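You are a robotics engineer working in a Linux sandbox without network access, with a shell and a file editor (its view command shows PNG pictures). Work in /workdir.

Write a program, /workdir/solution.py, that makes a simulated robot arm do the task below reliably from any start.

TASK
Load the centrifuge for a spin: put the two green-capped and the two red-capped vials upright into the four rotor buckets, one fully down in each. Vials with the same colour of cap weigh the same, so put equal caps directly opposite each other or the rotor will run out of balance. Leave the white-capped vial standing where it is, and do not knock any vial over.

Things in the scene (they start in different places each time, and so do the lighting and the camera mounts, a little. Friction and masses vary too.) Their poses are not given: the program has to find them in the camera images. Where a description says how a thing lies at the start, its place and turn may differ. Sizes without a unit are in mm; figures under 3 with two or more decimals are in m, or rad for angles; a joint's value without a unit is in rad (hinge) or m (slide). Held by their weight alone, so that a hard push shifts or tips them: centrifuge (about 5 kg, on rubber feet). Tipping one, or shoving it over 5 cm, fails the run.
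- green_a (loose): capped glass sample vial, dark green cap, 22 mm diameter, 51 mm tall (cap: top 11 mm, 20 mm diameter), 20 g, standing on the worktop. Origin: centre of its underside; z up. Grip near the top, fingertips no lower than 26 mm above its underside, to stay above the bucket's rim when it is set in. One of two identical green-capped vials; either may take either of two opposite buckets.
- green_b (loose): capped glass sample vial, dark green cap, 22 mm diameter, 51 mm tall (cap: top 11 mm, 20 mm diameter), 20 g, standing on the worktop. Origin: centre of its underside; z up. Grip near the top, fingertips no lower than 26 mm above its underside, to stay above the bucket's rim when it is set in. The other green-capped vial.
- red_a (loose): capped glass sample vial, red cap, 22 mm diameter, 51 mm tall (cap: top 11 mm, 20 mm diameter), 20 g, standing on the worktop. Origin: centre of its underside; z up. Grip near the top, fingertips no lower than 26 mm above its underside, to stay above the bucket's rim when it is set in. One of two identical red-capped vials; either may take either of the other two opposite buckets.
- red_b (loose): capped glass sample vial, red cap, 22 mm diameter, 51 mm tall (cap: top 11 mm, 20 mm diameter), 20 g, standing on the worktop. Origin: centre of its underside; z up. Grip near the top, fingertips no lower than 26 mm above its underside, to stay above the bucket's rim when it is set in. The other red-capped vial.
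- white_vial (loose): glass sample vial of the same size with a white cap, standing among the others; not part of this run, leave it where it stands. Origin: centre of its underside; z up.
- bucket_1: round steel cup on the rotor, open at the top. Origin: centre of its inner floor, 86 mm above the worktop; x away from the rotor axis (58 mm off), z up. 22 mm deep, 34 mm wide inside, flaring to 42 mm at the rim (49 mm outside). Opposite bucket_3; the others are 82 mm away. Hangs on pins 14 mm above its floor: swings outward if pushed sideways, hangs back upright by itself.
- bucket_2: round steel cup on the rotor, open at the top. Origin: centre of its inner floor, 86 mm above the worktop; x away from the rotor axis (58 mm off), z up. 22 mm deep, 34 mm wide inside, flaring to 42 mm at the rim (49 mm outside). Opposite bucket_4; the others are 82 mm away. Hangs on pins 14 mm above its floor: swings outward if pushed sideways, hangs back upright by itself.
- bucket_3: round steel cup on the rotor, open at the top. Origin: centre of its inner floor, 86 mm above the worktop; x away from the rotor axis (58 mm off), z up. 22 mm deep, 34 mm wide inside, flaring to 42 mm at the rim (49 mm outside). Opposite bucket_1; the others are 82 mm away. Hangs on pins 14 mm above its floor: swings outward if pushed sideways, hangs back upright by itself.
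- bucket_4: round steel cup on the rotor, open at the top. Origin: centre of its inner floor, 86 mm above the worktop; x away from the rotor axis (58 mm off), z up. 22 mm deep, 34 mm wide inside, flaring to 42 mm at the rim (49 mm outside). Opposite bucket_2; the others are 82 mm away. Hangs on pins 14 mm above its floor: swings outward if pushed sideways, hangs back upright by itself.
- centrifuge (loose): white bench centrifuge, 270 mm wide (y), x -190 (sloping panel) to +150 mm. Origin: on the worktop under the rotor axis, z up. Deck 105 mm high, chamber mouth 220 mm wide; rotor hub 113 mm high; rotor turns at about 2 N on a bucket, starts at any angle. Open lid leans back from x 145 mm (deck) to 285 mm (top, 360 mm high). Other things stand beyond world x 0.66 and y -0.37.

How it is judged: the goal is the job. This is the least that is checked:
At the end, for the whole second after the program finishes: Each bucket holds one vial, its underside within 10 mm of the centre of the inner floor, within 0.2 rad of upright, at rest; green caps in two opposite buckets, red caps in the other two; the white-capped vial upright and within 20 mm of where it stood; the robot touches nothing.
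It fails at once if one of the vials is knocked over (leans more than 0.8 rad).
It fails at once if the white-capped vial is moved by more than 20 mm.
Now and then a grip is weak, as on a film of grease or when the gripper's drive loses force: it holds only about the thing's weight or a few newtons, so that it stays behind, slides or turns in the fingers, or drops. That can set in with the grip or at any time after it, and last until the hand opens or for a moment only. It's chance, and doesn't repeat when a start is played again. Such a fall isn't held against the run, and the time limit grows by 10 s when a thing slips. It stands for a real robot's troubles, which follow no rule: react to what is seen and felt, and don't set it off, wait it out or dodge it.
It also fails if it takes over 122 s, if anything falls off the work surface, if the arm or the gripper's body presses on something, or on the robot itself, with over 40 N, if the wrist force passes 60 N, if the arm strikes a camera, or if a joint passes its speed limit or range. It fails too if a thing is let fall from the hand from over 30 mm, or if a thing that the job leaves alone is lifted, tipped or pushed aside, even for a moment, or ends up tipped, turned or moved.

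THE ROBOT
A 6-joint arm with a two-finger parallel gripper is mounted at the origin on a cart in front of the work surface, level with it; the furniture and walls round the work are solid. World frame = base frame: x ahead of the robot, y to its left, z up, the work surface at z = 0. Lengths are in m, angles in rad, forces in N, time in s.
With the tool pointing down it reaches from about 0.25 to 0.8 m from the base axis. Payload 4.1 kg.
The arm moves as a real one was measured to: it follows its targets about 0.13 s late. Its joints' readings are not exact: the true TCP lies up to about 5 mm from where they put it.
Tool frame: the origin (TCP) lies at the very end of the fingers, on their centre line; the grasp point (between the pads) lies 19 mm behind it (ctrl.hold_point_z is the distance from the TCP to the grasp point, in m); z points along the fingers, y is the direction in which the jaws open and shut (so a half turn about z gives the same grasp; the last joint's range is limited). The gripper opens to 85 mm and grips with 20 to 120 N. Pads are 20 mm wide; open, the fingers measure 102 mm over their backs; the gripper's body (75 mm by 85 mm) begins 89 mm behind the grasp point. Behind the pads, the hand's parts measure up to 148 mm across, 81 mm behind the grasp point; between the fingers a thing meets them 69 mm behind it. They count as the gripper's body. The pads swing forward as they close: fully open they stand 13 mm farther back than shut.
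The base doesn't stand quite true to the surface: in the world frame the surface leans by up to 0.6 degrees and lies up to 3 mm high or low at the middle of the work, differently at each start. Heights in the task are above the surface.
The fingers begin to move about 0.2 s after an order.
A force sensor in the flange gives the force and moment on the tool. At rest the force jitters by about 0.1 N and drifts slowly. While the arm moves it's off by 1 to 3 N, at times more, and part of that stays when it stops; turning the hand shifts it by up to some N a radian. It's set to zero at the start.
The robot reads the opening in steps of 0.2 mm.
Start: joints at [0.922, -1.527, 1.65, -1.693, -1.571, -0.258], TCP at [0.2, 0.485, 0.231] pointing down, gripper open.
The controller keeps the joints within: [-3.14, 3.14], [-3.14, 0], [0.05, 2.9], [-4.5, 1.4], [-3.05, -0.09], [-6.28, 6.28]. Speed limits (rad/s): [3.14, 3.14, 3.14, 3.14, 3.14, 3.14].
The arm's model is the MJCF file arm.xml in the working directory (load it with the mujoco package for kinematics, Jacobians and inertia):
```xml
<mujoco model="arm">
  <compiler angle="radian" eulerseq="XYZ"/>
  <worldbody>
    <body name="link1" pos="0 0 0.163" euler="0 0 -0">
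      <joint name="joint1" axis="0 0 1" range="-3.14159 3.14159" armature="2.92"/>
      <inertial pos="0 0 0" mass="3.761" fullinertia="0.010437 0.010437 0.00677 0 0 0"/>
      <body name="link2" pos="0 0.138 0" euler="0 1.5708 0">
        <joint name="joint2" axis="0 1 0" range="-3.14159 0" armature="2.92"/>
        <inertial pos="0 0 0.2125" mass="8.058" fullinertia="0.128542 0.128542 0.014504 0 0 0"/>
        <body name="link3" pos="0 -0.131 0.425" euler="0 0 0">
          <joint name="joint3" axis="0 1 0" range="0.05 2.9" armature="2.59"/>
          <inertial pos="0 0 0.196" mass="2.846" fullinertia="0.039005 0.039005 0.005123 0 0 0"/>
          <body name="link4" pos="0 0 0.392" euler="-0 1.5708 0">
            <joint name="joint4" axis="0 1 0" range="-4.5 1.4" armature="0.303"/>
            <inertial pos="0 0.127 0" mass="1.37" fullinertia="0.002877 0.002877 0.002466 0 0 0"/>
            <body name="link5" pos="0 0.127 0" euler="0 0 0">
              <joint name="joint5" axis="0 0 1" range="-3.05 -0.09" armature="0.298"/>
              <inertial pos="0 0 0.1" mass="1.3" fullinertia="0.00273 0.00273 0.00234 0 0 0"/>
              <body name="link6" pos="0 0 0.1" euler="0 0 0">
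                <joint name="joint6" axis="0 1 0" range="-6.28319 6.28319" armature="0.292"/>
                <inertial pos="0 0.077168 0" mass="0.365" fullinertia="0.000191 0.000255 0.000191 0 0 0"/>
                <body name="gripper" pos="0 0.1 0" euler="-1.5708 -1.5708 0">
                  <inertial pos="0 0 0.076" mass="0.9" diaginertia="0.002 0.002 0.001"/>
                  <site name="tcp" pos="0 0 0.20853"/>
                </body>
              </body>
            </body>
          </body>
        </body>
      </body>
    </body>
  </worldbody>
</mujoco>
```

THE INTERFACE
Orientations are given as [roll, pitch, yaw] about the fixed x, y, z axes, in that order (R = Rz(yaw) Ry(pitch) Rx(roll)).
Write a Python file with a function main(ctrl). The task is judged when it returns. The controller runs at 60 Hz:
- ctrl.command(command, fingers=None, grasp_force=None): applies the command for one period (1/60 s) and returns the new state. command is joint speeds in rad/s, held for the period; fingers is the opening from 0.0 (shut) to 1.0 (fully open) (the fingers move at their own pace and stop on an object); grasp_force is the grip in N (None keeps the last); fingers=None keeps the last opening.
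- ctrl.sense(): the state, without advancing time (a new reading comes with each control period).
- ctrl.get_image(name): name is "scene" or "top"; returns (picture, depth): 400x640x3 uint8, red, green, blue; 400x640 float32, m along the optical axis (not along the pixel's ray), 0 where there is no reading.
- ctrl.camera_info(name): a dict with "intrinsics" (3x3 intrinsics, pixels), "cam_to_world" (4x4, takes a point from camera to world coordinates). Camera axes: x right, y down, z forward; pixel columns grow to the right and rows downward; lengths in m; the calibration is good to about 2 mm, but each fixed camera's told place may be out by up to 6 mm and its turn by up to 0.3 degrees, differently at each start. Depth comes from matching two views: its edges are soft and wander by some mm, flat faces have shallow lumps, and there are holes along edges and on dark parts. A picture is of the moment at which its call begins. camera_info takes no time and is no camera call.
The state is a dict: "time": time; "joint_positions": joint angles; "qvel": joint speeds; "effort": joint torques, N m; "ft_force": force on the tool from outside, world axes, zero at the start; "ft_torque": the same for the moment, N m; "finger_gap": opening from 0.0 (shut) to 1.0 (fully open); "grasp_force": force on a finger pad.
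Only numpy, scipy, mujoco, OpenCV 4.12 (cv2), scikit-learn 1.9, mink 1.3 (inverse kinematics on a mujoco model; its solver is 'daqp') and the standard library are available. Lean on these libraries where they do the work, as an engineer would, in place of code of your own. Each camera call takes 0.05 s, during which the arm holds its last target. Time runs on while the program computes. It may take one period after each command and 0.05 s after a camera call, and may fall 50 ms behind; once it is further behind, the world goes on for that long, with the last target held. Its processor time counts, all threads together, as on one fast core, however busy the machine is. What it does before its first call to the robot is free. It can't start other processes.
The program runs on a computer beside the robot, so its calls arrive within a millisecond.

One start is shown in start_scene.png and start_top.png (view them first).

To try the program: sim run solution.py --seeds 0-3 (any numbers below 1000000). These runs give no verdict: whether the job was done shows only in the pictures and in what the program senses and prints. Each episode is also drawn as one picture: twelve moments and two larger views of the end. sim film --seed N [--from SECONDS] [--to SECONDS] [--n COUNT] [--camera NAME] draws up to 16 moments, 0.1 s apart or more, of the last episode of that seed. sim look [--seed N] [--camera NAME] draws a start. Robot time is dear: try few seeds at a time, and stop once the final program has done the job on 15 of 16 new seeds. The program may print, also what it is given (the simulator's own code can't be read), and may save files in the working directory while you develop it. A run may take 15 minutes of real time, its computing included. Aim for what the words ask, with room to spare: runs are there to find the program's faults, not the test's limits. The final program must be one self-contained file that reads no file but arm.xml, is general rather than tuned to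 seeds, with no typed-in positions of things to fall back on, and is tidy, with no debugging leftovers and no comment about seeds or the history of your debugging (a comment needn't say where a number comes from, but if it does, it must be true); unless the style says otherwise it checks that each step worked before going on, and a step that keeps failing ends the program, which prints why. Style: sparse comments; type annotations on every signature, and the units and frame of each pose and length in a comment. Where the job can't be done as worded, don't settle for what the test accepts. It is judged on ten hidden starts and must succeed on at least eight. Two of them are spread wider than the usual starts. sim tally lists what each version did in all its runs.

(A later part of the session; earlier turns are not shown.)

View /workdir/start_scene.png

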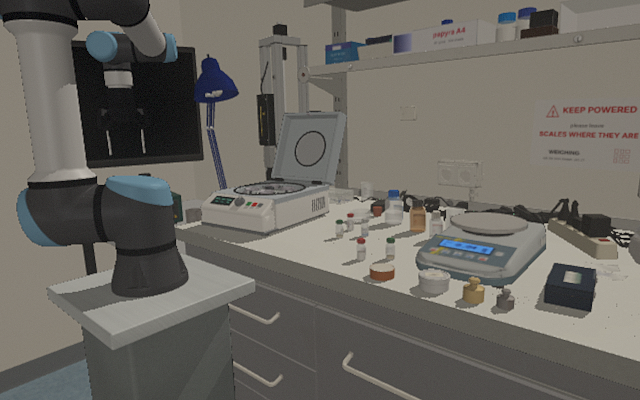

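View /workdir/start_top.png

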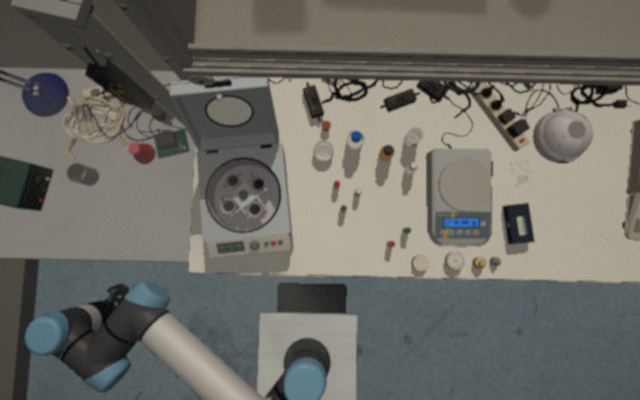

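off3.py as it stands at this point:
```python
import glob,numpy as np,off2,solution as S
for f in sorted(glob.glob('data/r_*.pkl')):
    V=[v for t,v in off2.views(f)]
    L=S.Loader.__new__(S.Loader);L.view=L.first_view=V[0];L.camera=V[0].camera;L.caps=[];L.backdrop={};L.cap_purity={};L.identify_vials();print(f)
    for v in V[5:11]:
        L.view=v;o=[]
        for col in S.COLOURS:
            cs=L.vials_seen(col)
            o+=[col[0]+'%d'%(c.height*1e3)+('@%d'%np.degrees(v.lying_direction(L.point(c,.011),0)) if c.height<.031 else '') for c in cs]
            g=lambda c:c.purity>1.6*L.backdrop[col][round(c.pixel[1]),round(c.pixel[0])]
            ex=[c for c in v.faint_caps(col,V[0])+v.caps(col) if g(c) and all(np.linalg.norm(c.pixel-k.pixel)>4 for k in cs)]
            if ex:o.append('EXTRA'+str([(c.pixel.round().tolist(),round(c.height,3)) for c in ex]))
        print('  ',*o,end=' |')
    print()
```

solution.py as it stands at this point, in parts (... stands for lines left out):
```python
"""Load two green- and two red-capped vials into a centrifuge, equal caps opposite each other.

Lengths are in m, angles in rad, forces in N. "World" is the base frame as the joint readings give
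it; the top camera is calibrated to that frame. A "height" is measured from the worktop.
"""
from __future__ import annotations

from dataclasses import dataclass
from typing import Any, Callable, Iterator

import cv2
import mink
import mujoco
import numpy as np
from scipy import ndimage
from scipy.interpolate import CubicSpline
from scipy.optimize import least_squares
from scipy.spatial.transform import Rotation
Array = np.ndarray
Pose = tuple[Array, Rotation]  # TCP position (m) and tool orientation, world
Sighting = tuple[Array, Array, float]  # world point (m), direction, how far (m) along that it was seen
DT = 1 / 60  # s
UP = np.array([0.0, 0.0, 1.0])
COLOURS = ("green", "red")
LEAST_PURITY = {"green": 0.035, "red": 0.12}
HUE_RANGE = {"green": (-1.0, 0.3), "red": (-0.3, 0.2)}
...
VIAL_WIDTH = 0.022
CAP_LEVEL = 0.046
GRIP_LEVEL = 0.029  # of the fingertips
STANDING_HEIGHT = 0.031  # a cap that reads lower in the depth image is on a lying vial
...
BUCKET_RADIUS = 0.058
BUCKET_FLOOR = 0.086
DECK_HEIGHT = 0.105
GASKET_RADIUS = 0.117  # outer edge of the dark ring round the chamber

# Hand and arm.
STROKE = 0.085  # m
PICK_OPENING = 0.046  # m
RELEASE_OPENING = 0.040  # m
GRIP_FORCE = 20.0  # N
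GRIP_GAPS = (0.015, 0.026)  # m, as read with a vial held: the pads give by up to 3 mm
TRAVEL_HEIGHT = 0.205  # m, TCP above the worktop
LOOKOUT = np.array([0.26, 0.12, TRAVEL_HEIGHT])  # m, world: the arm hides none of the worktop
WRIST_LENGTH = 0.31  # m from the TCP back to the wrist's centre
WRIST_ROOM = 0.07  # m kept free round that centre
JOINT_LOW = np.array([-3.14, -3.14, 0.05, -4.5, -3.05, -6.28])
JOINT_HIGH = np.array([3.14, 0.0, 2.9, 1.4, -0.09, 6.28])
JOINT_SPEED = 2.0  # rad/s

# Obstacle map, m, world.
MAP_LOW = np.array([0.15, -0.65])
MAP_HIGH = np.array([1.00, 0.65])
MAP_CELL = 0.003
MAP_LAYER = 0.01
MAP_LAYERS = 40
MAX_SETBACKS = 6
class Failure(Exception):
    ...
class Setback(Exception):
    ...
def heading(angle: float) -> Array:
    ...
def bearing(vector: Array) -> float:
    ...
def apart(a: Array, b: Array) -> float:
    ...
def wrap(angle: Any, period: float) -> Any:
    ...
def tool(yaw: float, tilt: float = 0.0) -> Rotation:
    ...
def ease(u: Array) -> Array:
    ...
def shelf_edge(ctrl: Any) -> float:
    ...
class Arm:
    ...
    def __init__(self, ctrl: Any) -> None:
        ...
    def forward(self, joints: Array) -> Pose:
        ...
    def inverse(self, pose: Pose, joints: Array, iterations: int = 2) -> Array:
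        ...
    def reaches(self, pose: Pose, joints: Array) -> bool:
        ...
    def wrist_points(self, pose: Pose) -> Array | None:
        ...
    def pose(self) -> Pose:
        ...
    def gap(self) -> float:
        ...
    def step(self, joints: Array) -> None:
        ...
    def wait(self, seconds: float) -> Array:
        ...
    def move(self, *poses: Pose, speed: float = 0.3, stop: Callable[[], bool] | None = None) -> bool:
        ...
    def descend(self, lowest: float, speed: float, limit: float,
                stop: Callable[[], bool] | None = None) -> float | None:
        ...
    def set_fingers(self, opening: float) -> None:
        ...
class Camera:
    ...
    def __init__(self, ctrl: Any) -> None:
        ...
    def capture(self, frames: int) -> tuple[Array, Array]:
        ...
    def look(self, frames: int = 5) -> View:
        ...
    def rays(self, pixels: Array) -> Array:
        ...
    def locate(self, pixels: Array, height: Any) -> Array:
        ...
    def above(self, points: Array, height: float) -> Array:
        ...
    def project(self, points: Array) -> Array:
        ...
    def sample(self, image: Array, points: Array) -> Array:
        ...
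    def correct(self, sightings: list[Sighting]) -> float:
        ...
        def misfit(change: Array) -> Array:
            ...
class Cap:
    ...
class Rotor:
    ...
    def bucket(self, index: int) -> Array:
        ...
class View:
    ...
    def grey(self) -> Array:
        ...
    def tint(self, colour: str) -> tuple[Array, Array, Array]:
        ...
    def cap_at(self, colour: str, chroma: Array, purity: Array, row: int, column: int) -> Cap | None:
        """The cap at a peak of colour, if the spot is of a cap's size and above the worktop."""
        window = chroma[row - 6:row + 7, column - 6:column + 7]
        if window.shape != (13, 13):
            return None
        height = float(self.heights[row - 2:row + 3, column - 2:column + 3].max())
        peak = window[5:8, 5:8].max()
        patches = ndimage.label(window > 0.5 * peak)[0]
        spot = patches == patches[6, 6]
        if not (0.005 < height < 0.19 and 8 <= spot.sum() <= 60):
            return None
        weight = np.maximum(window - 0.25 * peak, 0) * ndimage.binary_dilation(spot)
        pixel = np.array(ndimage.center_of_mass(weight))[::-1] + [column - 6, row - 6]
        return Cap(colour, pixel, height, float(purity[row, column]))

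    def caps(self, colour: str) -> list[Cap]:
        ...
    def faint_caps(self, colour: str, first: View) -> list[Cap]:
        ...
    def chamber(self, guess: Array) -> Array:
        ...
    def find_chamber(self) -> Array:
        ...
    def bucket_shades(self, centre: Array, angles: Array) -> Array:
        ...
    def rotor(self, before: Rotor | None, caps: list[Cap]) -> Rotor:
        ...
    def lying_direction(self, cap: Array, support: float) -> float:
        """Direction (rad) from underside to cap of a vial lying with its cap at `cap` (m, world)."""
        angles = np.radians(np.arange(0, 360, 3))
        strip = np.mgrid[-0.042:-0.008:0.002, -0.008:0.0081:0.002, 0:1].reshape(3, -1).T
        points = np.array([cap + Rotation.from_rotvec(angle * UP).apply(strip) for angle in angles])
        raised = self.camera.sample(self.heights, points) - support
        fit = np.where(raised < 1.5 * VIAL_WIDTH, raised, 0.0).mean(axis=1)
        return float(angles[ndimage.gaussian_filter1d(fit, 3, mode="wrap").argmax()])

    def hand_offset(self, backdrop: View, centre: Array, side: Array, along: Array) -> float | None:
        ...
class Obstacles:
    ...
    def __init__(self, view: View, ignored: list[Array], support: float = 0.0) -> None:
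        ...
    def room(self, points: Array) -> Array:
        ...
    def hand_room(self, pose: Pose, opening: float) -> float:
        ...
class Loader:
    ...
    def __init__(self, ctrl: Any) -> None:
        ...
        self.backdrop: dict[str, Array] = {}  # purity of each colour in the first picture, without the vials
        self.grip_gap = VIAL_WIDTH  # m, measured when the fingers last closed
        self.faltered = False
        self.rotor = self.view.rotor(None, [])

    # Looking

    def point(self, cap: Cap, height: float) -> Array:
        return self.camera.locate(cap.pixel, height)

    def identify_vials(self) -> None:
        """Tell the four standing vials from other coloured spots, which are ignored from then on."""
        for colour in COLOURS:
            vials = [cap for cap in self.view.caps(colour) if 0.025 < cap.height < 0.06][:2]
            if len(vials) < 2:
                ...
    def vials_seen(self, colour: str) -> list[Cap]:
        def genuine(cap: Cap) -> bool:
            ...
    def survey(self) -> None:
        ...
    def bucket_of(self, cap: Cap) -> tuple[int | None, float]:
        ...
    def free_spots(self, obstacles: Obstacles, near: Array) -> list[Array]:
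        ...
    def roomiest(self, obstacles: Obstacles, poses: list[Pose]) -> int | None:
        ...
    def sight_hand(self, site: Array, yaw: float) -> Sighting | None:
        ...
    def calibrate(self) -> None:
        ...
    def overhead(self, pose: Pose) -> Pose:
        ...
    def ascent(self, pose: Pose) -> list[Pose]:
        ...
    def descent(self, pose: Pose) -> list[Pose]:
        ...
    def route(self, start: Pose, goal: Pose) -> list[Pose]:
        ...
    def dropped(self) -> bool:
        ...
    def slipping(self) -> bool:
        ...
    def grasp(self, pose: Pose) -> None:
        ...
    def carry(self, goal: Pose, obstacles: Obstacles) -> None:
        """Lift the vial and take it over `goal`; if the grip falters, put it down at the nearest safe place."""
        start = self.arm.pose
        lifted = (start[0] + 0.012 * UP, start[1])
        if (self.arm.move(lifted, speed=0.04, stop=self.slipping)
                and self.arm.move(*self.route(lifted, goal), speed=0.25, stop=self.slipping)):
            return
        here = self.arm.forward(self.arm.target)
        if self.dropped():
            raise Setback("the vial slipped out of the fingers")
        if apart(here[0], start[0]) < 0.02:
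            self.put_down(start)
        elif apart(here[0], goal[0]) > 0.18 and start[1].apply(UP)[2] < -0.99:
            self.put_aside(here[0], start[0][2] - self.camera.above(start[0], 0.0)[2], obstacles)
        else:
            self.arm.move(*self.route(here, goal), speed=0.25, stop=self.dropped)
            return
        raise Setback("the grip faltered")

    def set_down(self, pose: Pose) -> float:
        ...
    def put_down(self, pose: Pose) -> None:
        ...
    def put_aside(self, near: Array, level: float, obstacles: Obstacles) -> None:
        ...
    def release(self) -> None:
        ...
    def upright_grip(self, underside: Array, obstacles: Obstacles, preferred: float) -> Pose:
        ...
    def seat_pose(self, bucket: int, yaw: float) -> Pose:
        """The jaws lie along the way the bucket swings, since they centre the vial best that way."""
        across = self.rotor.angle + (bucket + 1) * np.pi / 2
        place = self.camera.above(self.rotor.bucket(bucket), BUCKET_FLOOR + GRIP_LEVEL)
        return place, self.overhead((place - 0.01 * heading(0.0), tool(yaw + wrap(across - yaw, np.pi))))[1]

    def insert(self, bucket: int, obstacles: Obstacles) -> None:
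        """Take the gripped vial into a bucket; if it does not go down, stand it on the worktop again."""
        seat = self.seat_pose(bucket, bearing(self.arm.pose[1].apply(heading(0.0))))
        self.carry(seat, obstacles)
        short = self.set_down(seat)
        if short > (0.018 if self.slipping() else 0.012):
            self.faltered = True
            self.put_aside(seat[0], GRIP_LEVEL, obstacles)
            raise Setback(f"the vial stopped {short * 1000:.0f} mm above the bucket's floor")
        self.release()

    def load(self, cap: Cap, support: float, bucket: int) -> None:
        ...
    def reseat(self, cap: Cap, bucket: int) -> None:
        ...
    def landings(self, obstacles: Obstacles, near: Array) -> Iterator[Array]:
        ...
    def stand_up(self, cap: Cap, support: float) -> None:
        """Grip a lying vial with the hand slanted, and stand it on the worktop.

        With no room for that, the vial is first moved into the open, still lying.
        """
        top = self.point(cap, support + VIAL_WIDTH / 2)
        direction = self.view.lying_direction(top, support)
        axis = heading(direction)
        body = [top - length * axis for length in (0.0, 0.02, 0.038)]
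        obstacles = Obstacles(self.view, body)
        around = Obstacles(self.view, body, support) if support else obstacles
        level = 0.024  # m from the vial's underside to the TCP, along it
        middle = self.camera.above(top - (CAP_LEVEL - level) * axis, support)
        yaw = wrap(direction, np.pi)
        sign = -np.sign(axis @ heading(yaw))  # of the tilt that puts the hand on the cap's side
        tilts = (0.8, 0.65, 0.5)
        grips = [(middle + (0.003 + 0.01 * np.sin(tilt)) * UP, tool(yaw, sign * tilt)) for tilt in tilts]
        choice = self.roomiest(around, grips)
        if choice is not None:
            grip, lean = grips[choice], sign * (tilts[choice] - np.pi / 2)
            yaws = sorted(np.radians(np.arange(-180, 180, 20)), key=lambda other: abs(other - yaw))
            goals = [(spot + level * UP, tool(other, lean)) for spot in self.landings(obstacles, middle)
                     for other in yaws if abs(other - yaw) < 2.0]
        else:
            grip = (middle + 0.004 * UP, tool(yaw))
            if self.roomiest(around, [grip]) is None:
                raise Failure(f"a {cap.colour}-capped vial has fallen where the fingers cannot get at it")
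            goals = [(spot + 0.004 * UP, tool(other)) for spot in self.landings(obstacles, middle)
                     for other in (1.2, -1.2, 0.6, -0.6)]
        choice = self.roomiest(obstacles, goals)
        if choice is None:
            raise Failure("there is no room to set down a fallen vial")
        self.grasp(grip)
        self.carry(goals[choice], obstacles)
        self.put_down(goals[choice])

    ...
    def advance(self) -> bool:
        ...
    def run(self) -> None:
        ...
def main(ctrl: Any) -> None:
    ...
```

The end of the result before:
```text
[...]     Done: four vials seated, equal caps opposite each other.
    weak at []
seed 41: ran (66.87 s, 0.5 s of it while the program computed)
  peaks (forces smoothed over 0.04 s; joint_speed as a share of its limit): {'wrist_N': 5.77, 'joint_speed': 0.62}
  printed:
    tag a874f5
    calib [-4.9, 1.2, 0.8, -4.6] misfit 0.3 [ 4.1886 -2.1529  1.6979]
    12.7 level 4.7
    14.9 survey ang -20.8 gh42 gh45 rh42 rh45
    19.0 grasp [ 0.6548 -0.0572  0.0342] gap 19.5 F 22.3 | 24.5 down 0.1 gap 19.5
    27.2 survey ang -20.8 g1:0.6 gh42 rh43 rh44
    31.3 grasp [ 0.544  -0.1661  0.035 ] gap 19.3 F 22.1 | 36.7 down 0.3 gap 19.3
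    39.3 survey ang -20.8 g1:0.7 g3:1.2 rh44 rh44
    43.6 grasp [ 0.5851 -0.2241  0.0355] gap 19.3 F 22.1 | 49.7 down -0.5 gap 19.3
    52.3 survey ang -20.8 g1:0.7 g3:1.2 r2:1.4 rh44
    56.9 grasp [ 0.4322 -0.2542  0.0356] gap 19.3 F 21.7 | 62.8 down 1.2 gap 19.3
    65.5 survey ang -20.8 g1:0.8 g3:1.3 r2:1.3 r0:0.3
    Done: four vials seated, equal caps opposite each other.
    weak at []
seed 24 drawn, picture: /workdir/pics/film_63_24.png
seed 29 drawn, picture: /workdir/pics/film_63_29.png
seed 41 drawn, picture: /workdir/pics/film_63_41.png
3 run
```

```bash
cd /workdir; python - <<'E'
s=open('solution.py').read()
def rep(a,b):
    global s
    assert s.count(a)==1,a
    s=s.replace(a,b)
rep("8 <= spot.sum() <= 60","8 <= spot.sum() <= 40")
rep("""        return Cap(colour, pixel, height, float(purity[row, column]))
""","""        if np.linalg.norm(self.camera.locate(pixel, height)[:2]) > REACH:
            return None
        return Cap(colour, pixel, height, float(purity[row, column]))
""")
rep("if the spot is of a cap's size and above the worktop.","if the spot is of a cap's size, above the worktop and in reach.")
rep("TRAVEL_HEIGHT = ","REACH = 0.82  # m from the base axis\nTRAVEL_HEIGHT = ")
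rep("JOINT_LOW = np.array([-3.14, -3.14, 0.05, -4.5, -3.05, -6.28])","JOINT_LOW = np.array([-3.14, -3.14, 0.05, -4.5, -3.05, -6.28])  # rad")
rep("-0.09, 6.28])","-0.09, 6.28])  # rad")
rep("""            self.faltered = True
            self.put_aside""","""            self.faltered = True  # the knock may have shifted it in the fingers
            self.put_aside""")
rep("""        if (self.arm.move(lifted""","""        if (self.arm.move(lifted""")
rep("""            self.arm.move(*self.route(here, goal), speed=0.25, stop=self.dropped)
            return
""","""            # Over the centrifuge, or with the hand slanted, the goal is the nearest safe place.
            self.arm.move(*self.route(here, goal), speed=0.25, stop=self.dropped)
            return
""")
rep('''import Any, Callable, Iterator''','''import Any, Callable, Iterator''')
rep('''A "height" is measured from the worktop.
''','''A "height" is measured from the worktop.
Every Pose and every point is in the world frame.
''')
rep("""    def point(self, cap: Cap, height: float) -> Array:
""",'''    def point(self, cap: Cap, height: float) -> Array:
        """The cap's centre (m, world) if it is at a height (m)."""
''')
rep('''        """Grip a lying vial with the hand slanted, and stand it on the worktop.
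''','''        """Grip a vial that lies at the height `support` (m) with the hand slanted, and stand it on the worktop.
''')
rep('''"""The jaws lie along the way the bucket swings, since they centre the vial best that way."""''','''"""The pose that seats a vial, near a yaw (rad); the jaws centre it along the bucket's swing."""''')
rep('''of a vial lying with its cap at `cap` (m, world)."""''','''of a vial lying at the height `support` (m).

        `cap` is its cap's centre (m, world).
        """''')
open('solution.py','w').write(s)
E
python off3.py | grep -v "^data" | tr '|' '\n' | awk 'NF>0 && NF!=4'; awk 'length>120{print FILENAME": "FNR}' solution.py; wc -l solution.py; sed -n '1,235p' solution.py
```

```bash
cd /workdir; sim run solution.py --seeds 100-107
```

```text
907 solution.py
"""Load two green- and two red-capped vials into a centrifuge, equal caps opposite each other.

Lengths are in m, angles in rad, forces in N. "World" is the base frame as the joint readings give
it; the top camera is calibrated to that frame. A "height" is measured from the worktop.
Every Pose and every point is in the world frame.
"""
from __future__ import annotations

from dataclasses import dataclass
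from typing import Any, Callable, Iterator

import cv2
import mink
import mujoco
import numpy as np
from scipy import ndimage
from scipy.interpolate import CubicSpline
from scipy.optimize import least_squares
from scipy.spatial.transform import Rotation

Array = np.ndarray
Pose = tuple[Array, Rotation]  # TCP position (m) and tool orientation, world
Sighting = tuple[Array, Array, float]  # world point (m), direction, how far (m) along that it was seen

DT = 1 / 60  # s
UP = np.array([0.0, 0.0, 1.0])
COLOURS = ("green", "red")
LEAST_PURITY = {"green": 0.035, "red": 0.12}
HUE_RANGE = {"green": (-1.0, 0.3), "red": (-0.3, 0.2)}

# Vial, m; levels are measured along it from its underside.
VIAL_WIDTH = 0.022
CAP_LEVEL = 0.046
GRIP_LEVEL = 0.029  # of the fingertips
STANDING_HEIGHT = 0.031  # a cap that reads lower in the depth image is on a lying vial

# Centrifuge, m; radii from the rotor axis, heights above the worktop.
BUCKET_RADIUS = 0.058
BUCKET_FLOOR = 0.086
DECK_HEIGHT = 0.105
GASKET_RADIUS = 0.117  # outer edge of the dark ring round the chamber

# Hand and arm.
STROKE = 0.085  # m
PICK_OPENING = 0.046  # m
RELEASE_OPENING = 0.040  # m
GRIP_FORCE = 20.0  # N
GRIP_GAPS = (0.015, 0.026)  # m, as read with a vial held: the pads give by up to 3 mm
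REACH = 0.82  # m from the base axis
TRAVEL_HEIGHT = 0.205  # m, TCP above the worktop
LOOKOUT = np.array([0.26, 0.12, TRAVEL_HEIGHT])  # m, world: the arm hides none of the worktop
WRIST_LENGTH = 0.31  # m from the TCP back to the wrist's centre
WRIST_ROOM = 0.07  # m kept free round that centre
JOINT_LOW = np.array([-3.14, -3.14, 0.05, -4.5, -3.05, -6.28])  # rad
JOINT_HIGH = np.array([3.14, 0.0, 2.9, 1.4, -0.09, 6.28])  # rad
JOINT_SPEED = 2.0  # rad/s

# Obstacle map, m, world.
MAP_LOW = np.array([0.15, -0.65])
MAP_HIGH = np.array([1.00, 0.65])
MAP_CELL = 0.003
MAP_LAYER = 0.01
MAP_LAYERS = 40

MAX_SETBACKS = 6


class Failure(Exception):
    """The job cannot go on."""


class Setback(Exception):
    """A step went wrong; look again and retry."""


def heading(angle: float) -> Array:
    """Horizontal unit vector at an angle (rad) about world z."""
    return np.array([np.cos(angle), np.sin(angle), 0.0])


def bearing(vector: Array) -> float:
    """Angle (rad) of a world vector about z."""
    return float(np.arctan2(vector[1], vector[0]))


def apart(a: Array, b: Array) -> float:
    """Horizontal distance (m) between two world points."""
    return float(np.linalg.norm(a[:2] - b[:2]))


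def wrap(angle: Any, period: float) -> Any:
    return (angle + period / 2) % period - period / 2


def tool(yaw: float, tilt: float = 0.0) -> Rotation:
    """Tool orientation, world: jaws level and across `yaw`, fingers raised by `tilt` towards it."""
    return Rotation.from_euler("xyz", [np.pi, -tilt, yaw])


def ease(u: Array) -> Array:
    u = np.clip(u, 0.0, 1.0)
    return u**3 * (10 - 15 * u + 6 * u**2)


def shelf_edge(ctrl: Any) -> float:
    """World x (m) of the nearest thing that overhangs the work at the level of the travelling wrist."""
    info, depth = ctrl.camera_info("scene"), ctrl.get_image("scene")[1]
    rows, columns = np.nonzero(depth)
    rays = np.linalg.solve(info["intrinsics"], [columns, rows, np.ones_like(rows)])
    x, y, z, _ = np.array(info["cam_to_world"]) @ np.vstack([rays * depth[rows, columns], np.ones_like(rows)])
    overhang = (x > 0.5) & (np.abs(y) < 0.35) & (np.abs(z - TRAVEL_HEIGHT - WRIST_LENGTH) < WRIST_ROOM)
    return float(np.percentile(x[overhang], 2)) if overhang.any() else np.inf


class Arm:
    """Cartesian motion, guarded descent and the gripper."""

    def __init__(self, ctrl: Any) -> None:
        self.config = mink.Configuration(mujoco.MjModel.from_xml_path("arm.xml"))
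        self.task = mink.FrameTask("tcp", "site", position_cost=1.0, orientation_cost=0.3)
        self.ctrl = ctrl
        self.state = ctrl.sense()
        self.target = np.array(self.state["joint_positions"])  # rad
        self.opening = STROKE  # m, as ordered

    def forward(self, joints: Array) -> Pose:
        self.config.update(joints)
        frame = self.config.get_transform_frame_to_world("tcp", "site")
        return frame.translation().copy(), Rotation.from_matrix(frame.rotation().as_matrix())

    def inverse(self, pose: Pose, joints: Array, iterations: int = 2) -> Array:
        self.config.update(joints)
        turn = mink.SO3.from_matrix(pose[1].as_matrix())
        self.task.set_target(mink.SE3.from_rotation_and_translation(turn, pose[0]))
        for _ in range(iterations):
            change = mink.solve_ik(self.config, [self.task], 1.0, "daqp", 1e-6, limits=[])
            self.config.integrate_inplace(change / max(1.0, 2 * np.abs(change).max()), 1.0)
        return self.config.q.copy()

    def reaches(self, pose: Pose, joints: Array) -> bool:
        inside = np.all((joints > JOINT_LOW + 0.1) & (joints < JOINT_HIGH - 0.1))
        return bool(inside and np.linalg.norm(self.forward(joints)[0] - pose[0]) < 0.001)

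    def wrist_points(self, pose: Pose) -> Array | None:
        """Centres of the wrist's housings (m, world) at a pose, or None if it is out of reach."""
        joints = self.inverse(pose, self.target, 10)
        if not self.reaches(pose, joints) or not 0.5 < joints[2] < 2.6:
            return None
        return np.array([self.config.data.body(name).xpos for name in ("link4", "link5", "link6")])

    @property
    def pose(self) -> Pose:
        return self.forward(self.state["joint_positions"])

    @property
    def gap(self) -> float:
        """Measured opening, m."""
        return self.state["finger_gap"] * STROKE

    def step(self, joints: Array) -> None:
        speeds = np.clip((joints - self.target) / DT, -1.2 * JOINT_SPEED, 1.2 * JOINT_SPEED)
        self.state = self.ctrl.command(speeds, self.opening / STROKE, GRIP_FORCE)
        self.target = self.target + speeds * DT

    def wait(self, seconds: float) -> Array:
        """Hold still; returns the wrist force (N, world) at the end."""
        forces = []
        for _ in range(round(seconds / DT)):
            self.step(self.target)
            forces.append(self.state["ft_force"])
        return np.mean(forces[-5:], axis=0)

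    def move(self, *poses: Pose, speed: float = 0.3, stop: Callable[[], bool] | None = None) -> bool:
        """Follow straight legs with rounded corners at a mean speed (m/s); False if stopped."""
        start = self.forward(self.target)
        legs, begin, end = [], 0.0, 0.0
        for before, after in zip((start, *poses), poses):
            shift, turn = after[0] - before[0], (after[1] * before[1].inv()).as_rotvec()
            length = np.linalg.norm(shift)
            span = max(0.25, length / speed, 2.0 * np.sqrt(length), np.linalg.norm(turn) / 1.2)
            if legs:
                begin = end - 0.35 * min(span, legs[-1][1])
            end = begin + span
            legs.append((begin, span, shift, turn))
        times = np.linspace(0.0, end, int(end * 15) + 4)
        places, turns = start[0], start[1]
        for begin, span, shift, turn in legs:
            share = ease((times - begin) / span)[:, None]
            places, turns = places + share * shift, Rotation.from_rotvec(share * turn) * turns
        knots = [self.target]
        for i in range(1, len(times)):
            knots.append(self.inverse((places[i], turns[i]), knots[-1]))
            if not self.reaches((places[i], turns[i]), knots[-1]):
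                raise Failure("a path is out of the arm's reach")
        path = CubicSpline(times, knots, bc_type="clamped")
        stretch = max(1.0, np.abs(path(times, 1)).max() / JOINT_SPEED)
        clock, pace, braking = 0.0, 1.0, False
        while clock < end and pace > 0.01:
            clock = min(clock + pace * DT / stretch, end)
            self.step(path(clock))
            braking = braking or bool(stop and stop())
            if braking:
                pace -= DT / 0.2
        return not braking

    def descend(self, lowest: float, speed: float, limit: float,
                stop: Callable[[], bool] | None = None) -> float | None:
        """Go straight down to world z `lowest` (m); returns the z at which a force of `limit` met it."""
        rest = self.wait(0.25)
        place, turn = self.forward(self.target)
        while self.pose[0][2] > lowest + 0.0003 and not (stop and stop()):
            place[2] = max(place[2] - speed * DT, lowest)
            self.step(self.inverse((place, turn), self.target, 1))
            force = self.state["ft_force"] - rest
            if force[2] > limit or np.linalg.norm(force[:2]) > 2 * limit:
                # The arm lags its target, so the target jumps back to take the load off at once.
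                contact = float(self.pose[0][2])
                for lift, seconds in ((0.0025, 0.05), (0.0003, 0.1)):
                    place[2] = contact + lift
                    self.step(self.inverse((place, turn), self.target, 1))
                    self.wait(seconds)
                return contact
        return None

    def set_fingers(self, opening: float) -> None:
        """Order an opening (m) and wait until the fingers stand still."""
        self.opening = opening
        self.wait(0.3)
        for _ in range(15):
            before = self.gap
            self.wait(0.1)
            if abs(self.gap - before) < 0.0003:
                return
```

```text
seed 100: ran (75.75 s, 0.27 s of it while the program computed)
  peaks (forces smoothed over 0.04 s; joint_speed as a share of its limit): {'wrist_N': 8.85, 'joint_speed': 0.62}
  printed:
    22.6 s: the grip faltered
    Done: four vials seated, equal caps opposite each other.
seed 101: ran (84.9 s, 0.37 s of it while the program computed)
  peaks (forces smoothed over 0.04 s; joint_speed as a share of its limit): {'wrist_N': 6.56, 'joint_speed': 0.62}
  printed:
    22.2 s: the grip faltered
    43.8 s: the grip faltered
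    Done: four vials seated, equal caps opposite each other.
seed 102: ran (65.34 s, 0.29 s of it while the program computed)
  peaks (forces smoothed over 0.04 s; joint_speed as a share of its limit): {'wrist_N': 11.37, 'joint_speed': 0.62}
  printed:
    Done: four vials seated, equal caps opposite each other.
seed 103: ran (69.48 s, 0.33 s of it while the program computed)
  peaks (forces smoothed over 0.04 s; joint_speed as a share of its limit): {'wrist_N': 7.23, 'joint_speed': 0.62}
  printed:
    Done: four vials seated, equal caps opposite each other.
seed 104: ran (69.68 s, 0.18 s of it while the program computed)
  peaks (forces smoothed over 0.04 s; joint_speed as a share of its limit): {'wrist_N': 9.28, 'joint_speed': 0.63}
  printed:
    Done: four vials seated, equal caps opposite each other.
seed 105: ran (79.78 s, 0.33 s of it while the program computed)
  peaks (forces smoothed over 0.04 s; joint_speed as a share of its limit): {'wrist_N': 6.43, 'joint_speed': 0.63}
  printed:
    35.8 s: the grip faltered
    Done: four vials seated, equal caps opposite each other.
seed 106: ran (68.68 s, 0.12 s of it while the program computed)
  peaks (forces smoothed over 0.04 s; joint_speed as a share of its limit): {'wrist_N': 6.41, 'joint_speed': 0.63}
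  printed:
    Done: four vials seated, equal caps opposite each other.
seed 107: ran (76.1 s, 0.28 s of it while the program computed)
  peaks (forces smoothed over 0.04 s; joint_speed as a share of its limit): {'wrist_N': 5.55, 'joint_speed': 0.62}
  printed:
    22.0 s: the grip faltered
    Done: four vials seated, equal caps opposite each other.
seed 100 drawn, picture: /workdir/pics/film_71_100.png
seed 101 drawn, picture: /workdir/pics/film_71_101.png
seed 102 drawn, picture: /workdir/pics/film_71_102.png
seed 103 drawn, picture: /workdir/pics/film_71_103.png
seed 104 drawn, picture: /workdir/pics/film_71_104.png
seed 105 drawn, picture: /workdir/pics/film_71_105.png
seed 106 drawn, picture: /workdir/pics/film_71_106.png
seed 107 drawn, picture: /workdir/pics/film_71_107.png
8 run
```

```bash
cd /workdir; sim run solution.py --seeds 108-115 | grep -v drawn; sim tally | tail -4; python - <<'E'
import cv2,glob,numpy as np
T=[];U=[]
for s in range(100,116):
    im=cv2.imread(sorted(glob.glob(f'pics/film_*_{s}.png'))[-1])
    a=cv2.resize(im[790:1000,130:440],None,fx=1.6,fy=1.6,interpolation=cv2.INTER_CUBIC);cv2.putText(a,str(s),(5,25),0,.8,(0,255,255),2);T.append(a)
    a=cv2.resize(im[840:990,730:1040],None,fx=1.6,fy=1.6,interpolation=cv2.INTER_CUBIC);cv2.putText(a,str(s),(5,25),0,.8,(0,255,255),2);U.append(a)
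for n,L in(('t',T),('s',U)):cv2.imwrite(n+'.png',np.vstack([np.hstack(L[i:i+4]) for i in range(0,16,4)]))
E
```

View /workdir/t.png

View /workdir/s.png

```text
seed 108: ran (66.78 s, 0.25 s of it while the program computed)
  peaks (forces smoothed over 0.04 s; joint_speed as a share of its limit): {'wrist_N': 6.87, 'joint_speed': 0.62}
  printed:
    Done: four vials seated, equal caps opposite each other.
seed 109: ran (66.25 s, 0.08 s of it while the program computed)
  peaks (forces smoothed over 0.04 s; joint_speed as a share of its limit): {'wrist_N': 5.91, 'joint_speed': 0.62}
  printed:
    Done: four vials seated, equal caps opposite each other.
seed 110: ran (74.53 s, 0.1 s of it while the program computed)
  peaks (forces smoothed over 0.04 s; joint_speed as a share of its limit): {'wrist_N': 5.37, 'joint_speed': 0.63}
  printed:
    34.4 s: the grip faltered
    Done: four vials seated, equal caps opposite each other.
seed 111: ran (76.32 s, 0.23 s of it while the program computed)
  peaks (forces smoothed over 0.04 s; joint_speed as a share of its limit): {'wrist_N': 8.59, 'joint_speed': 0.62}
  printed:
    22.0 s: the grip faltered
    Done: four vials seated, equal caps opposite each other.
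seed 112: ran (78.93 s, 0.12 s of it while the program computed)
  peaks (forces smoothed over 0.04 s; joint_speed as a share of its limit): {'wrist_N': 8.65, 'joint_speed': 0.63}
  printed:
    48.9 s: the grip faltered
    Done: four vials seated, equal caps opposite each other.
seed 113: ran (87.8 s, 0.33 s of it while the program computed)
  peaks (forces smoothed over 0.04 s; joint_speed as a share of its limit): {'wrist_N': 9.05, 'joint_speed': 0.63}
  printed:
    46.3 s: the grip faltered
    57.2 s: the grip faltered
    Done: four vials seated, equal caps opposite each other.
seed 114: ran (81.72 s, 0.05 s of it while the program computed)
  peaks (forces smoothed over 0.04 s; joint_speed as a share of its limit): {'wrist_N': 7.37, 'joint_speed': 0.62}
  printed:
    64.2 s: the grip faltered
    Done: four vials seated, equal caps opposite each other.
seed 115: ran (80.18 s, 0.15 s of it while the program computed)
  peaks (forces smoothed over 0.04 s; joint_speed as a share of its limit): {'wrist_N': 8.57, 'joint_speed': 0.62}
  printed:
    25.1 s: the grip faltered
    Done: four vials seated, equal caps opposite each other.
8 run
version 8, exp4.py: 30 runs, on seeds 12-41; peak wrist force 0 N, highest fall 0 mm, largest shift of a thing to be left alone 0 mm
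version 9, exp5.py: 2 runs, on seeds 3; peak wrist force 9 N, highest fall 1 mm, largest shift of a thing to be left alone 0 mm
version 10, dev.py: 3 runs, on seeds 24,29,41; peak wrist force 11 N, highest fall 0 mm, largest shift of a thing to be left alone 0 mm
version 11, solution.py as it stands: 16 runs, on seeds 100-115; peak wrist force 11 N, highest fall 0 mm, largest shift of a thing to be left alone 0 mm
```

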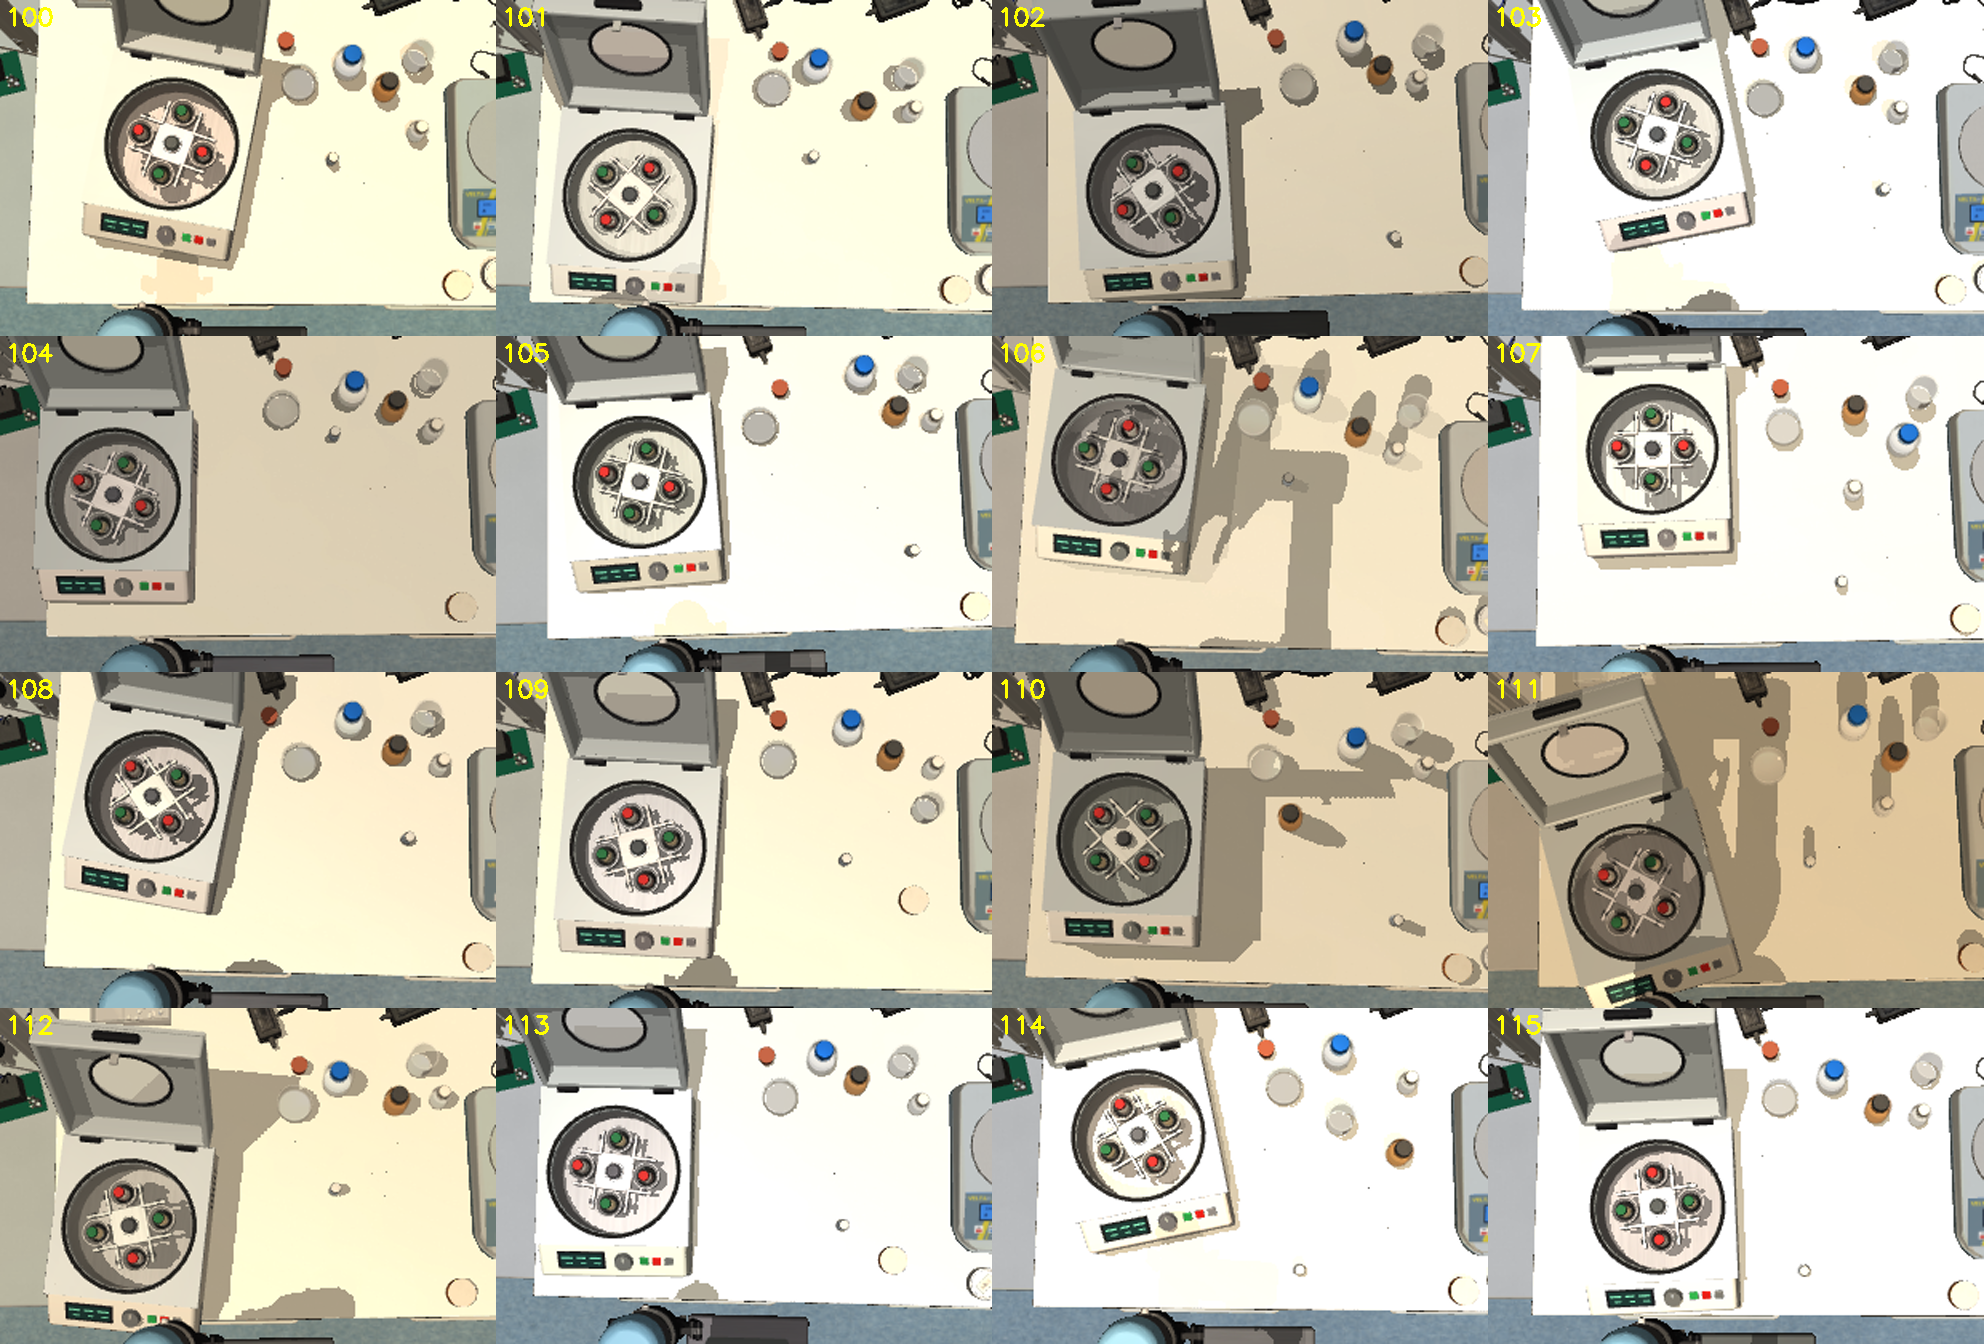

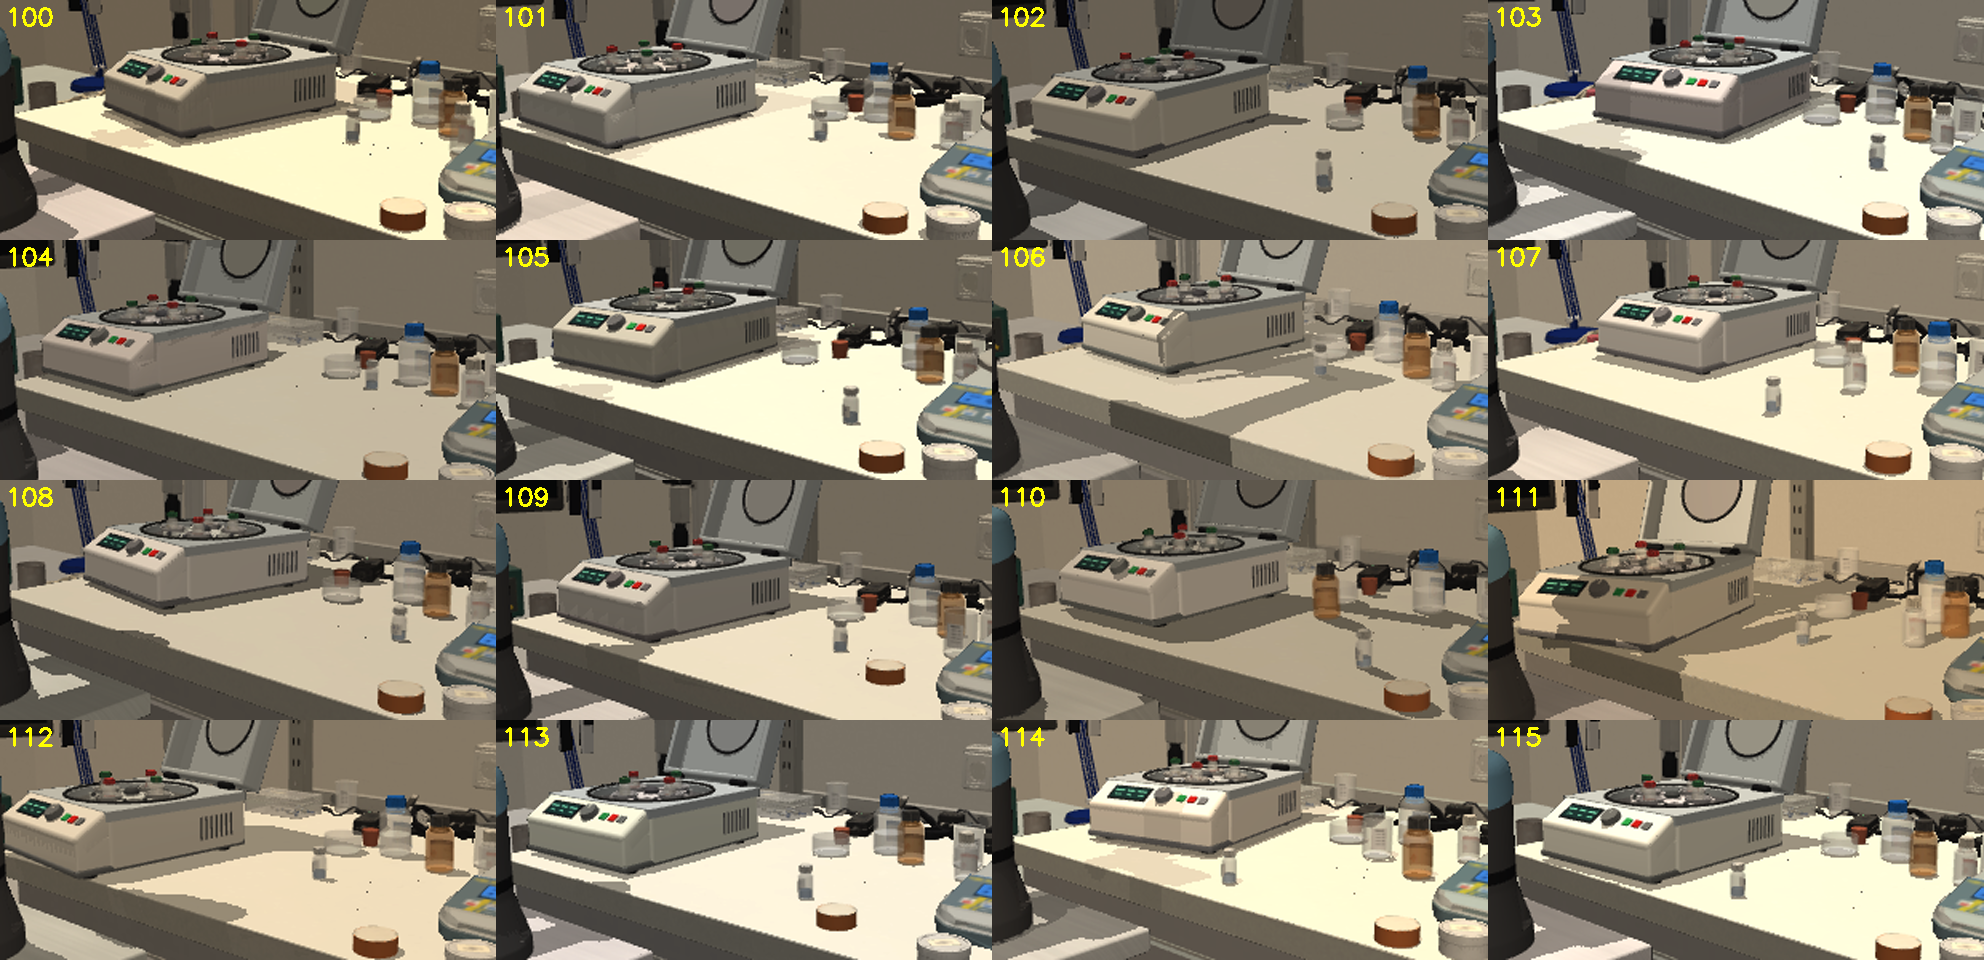

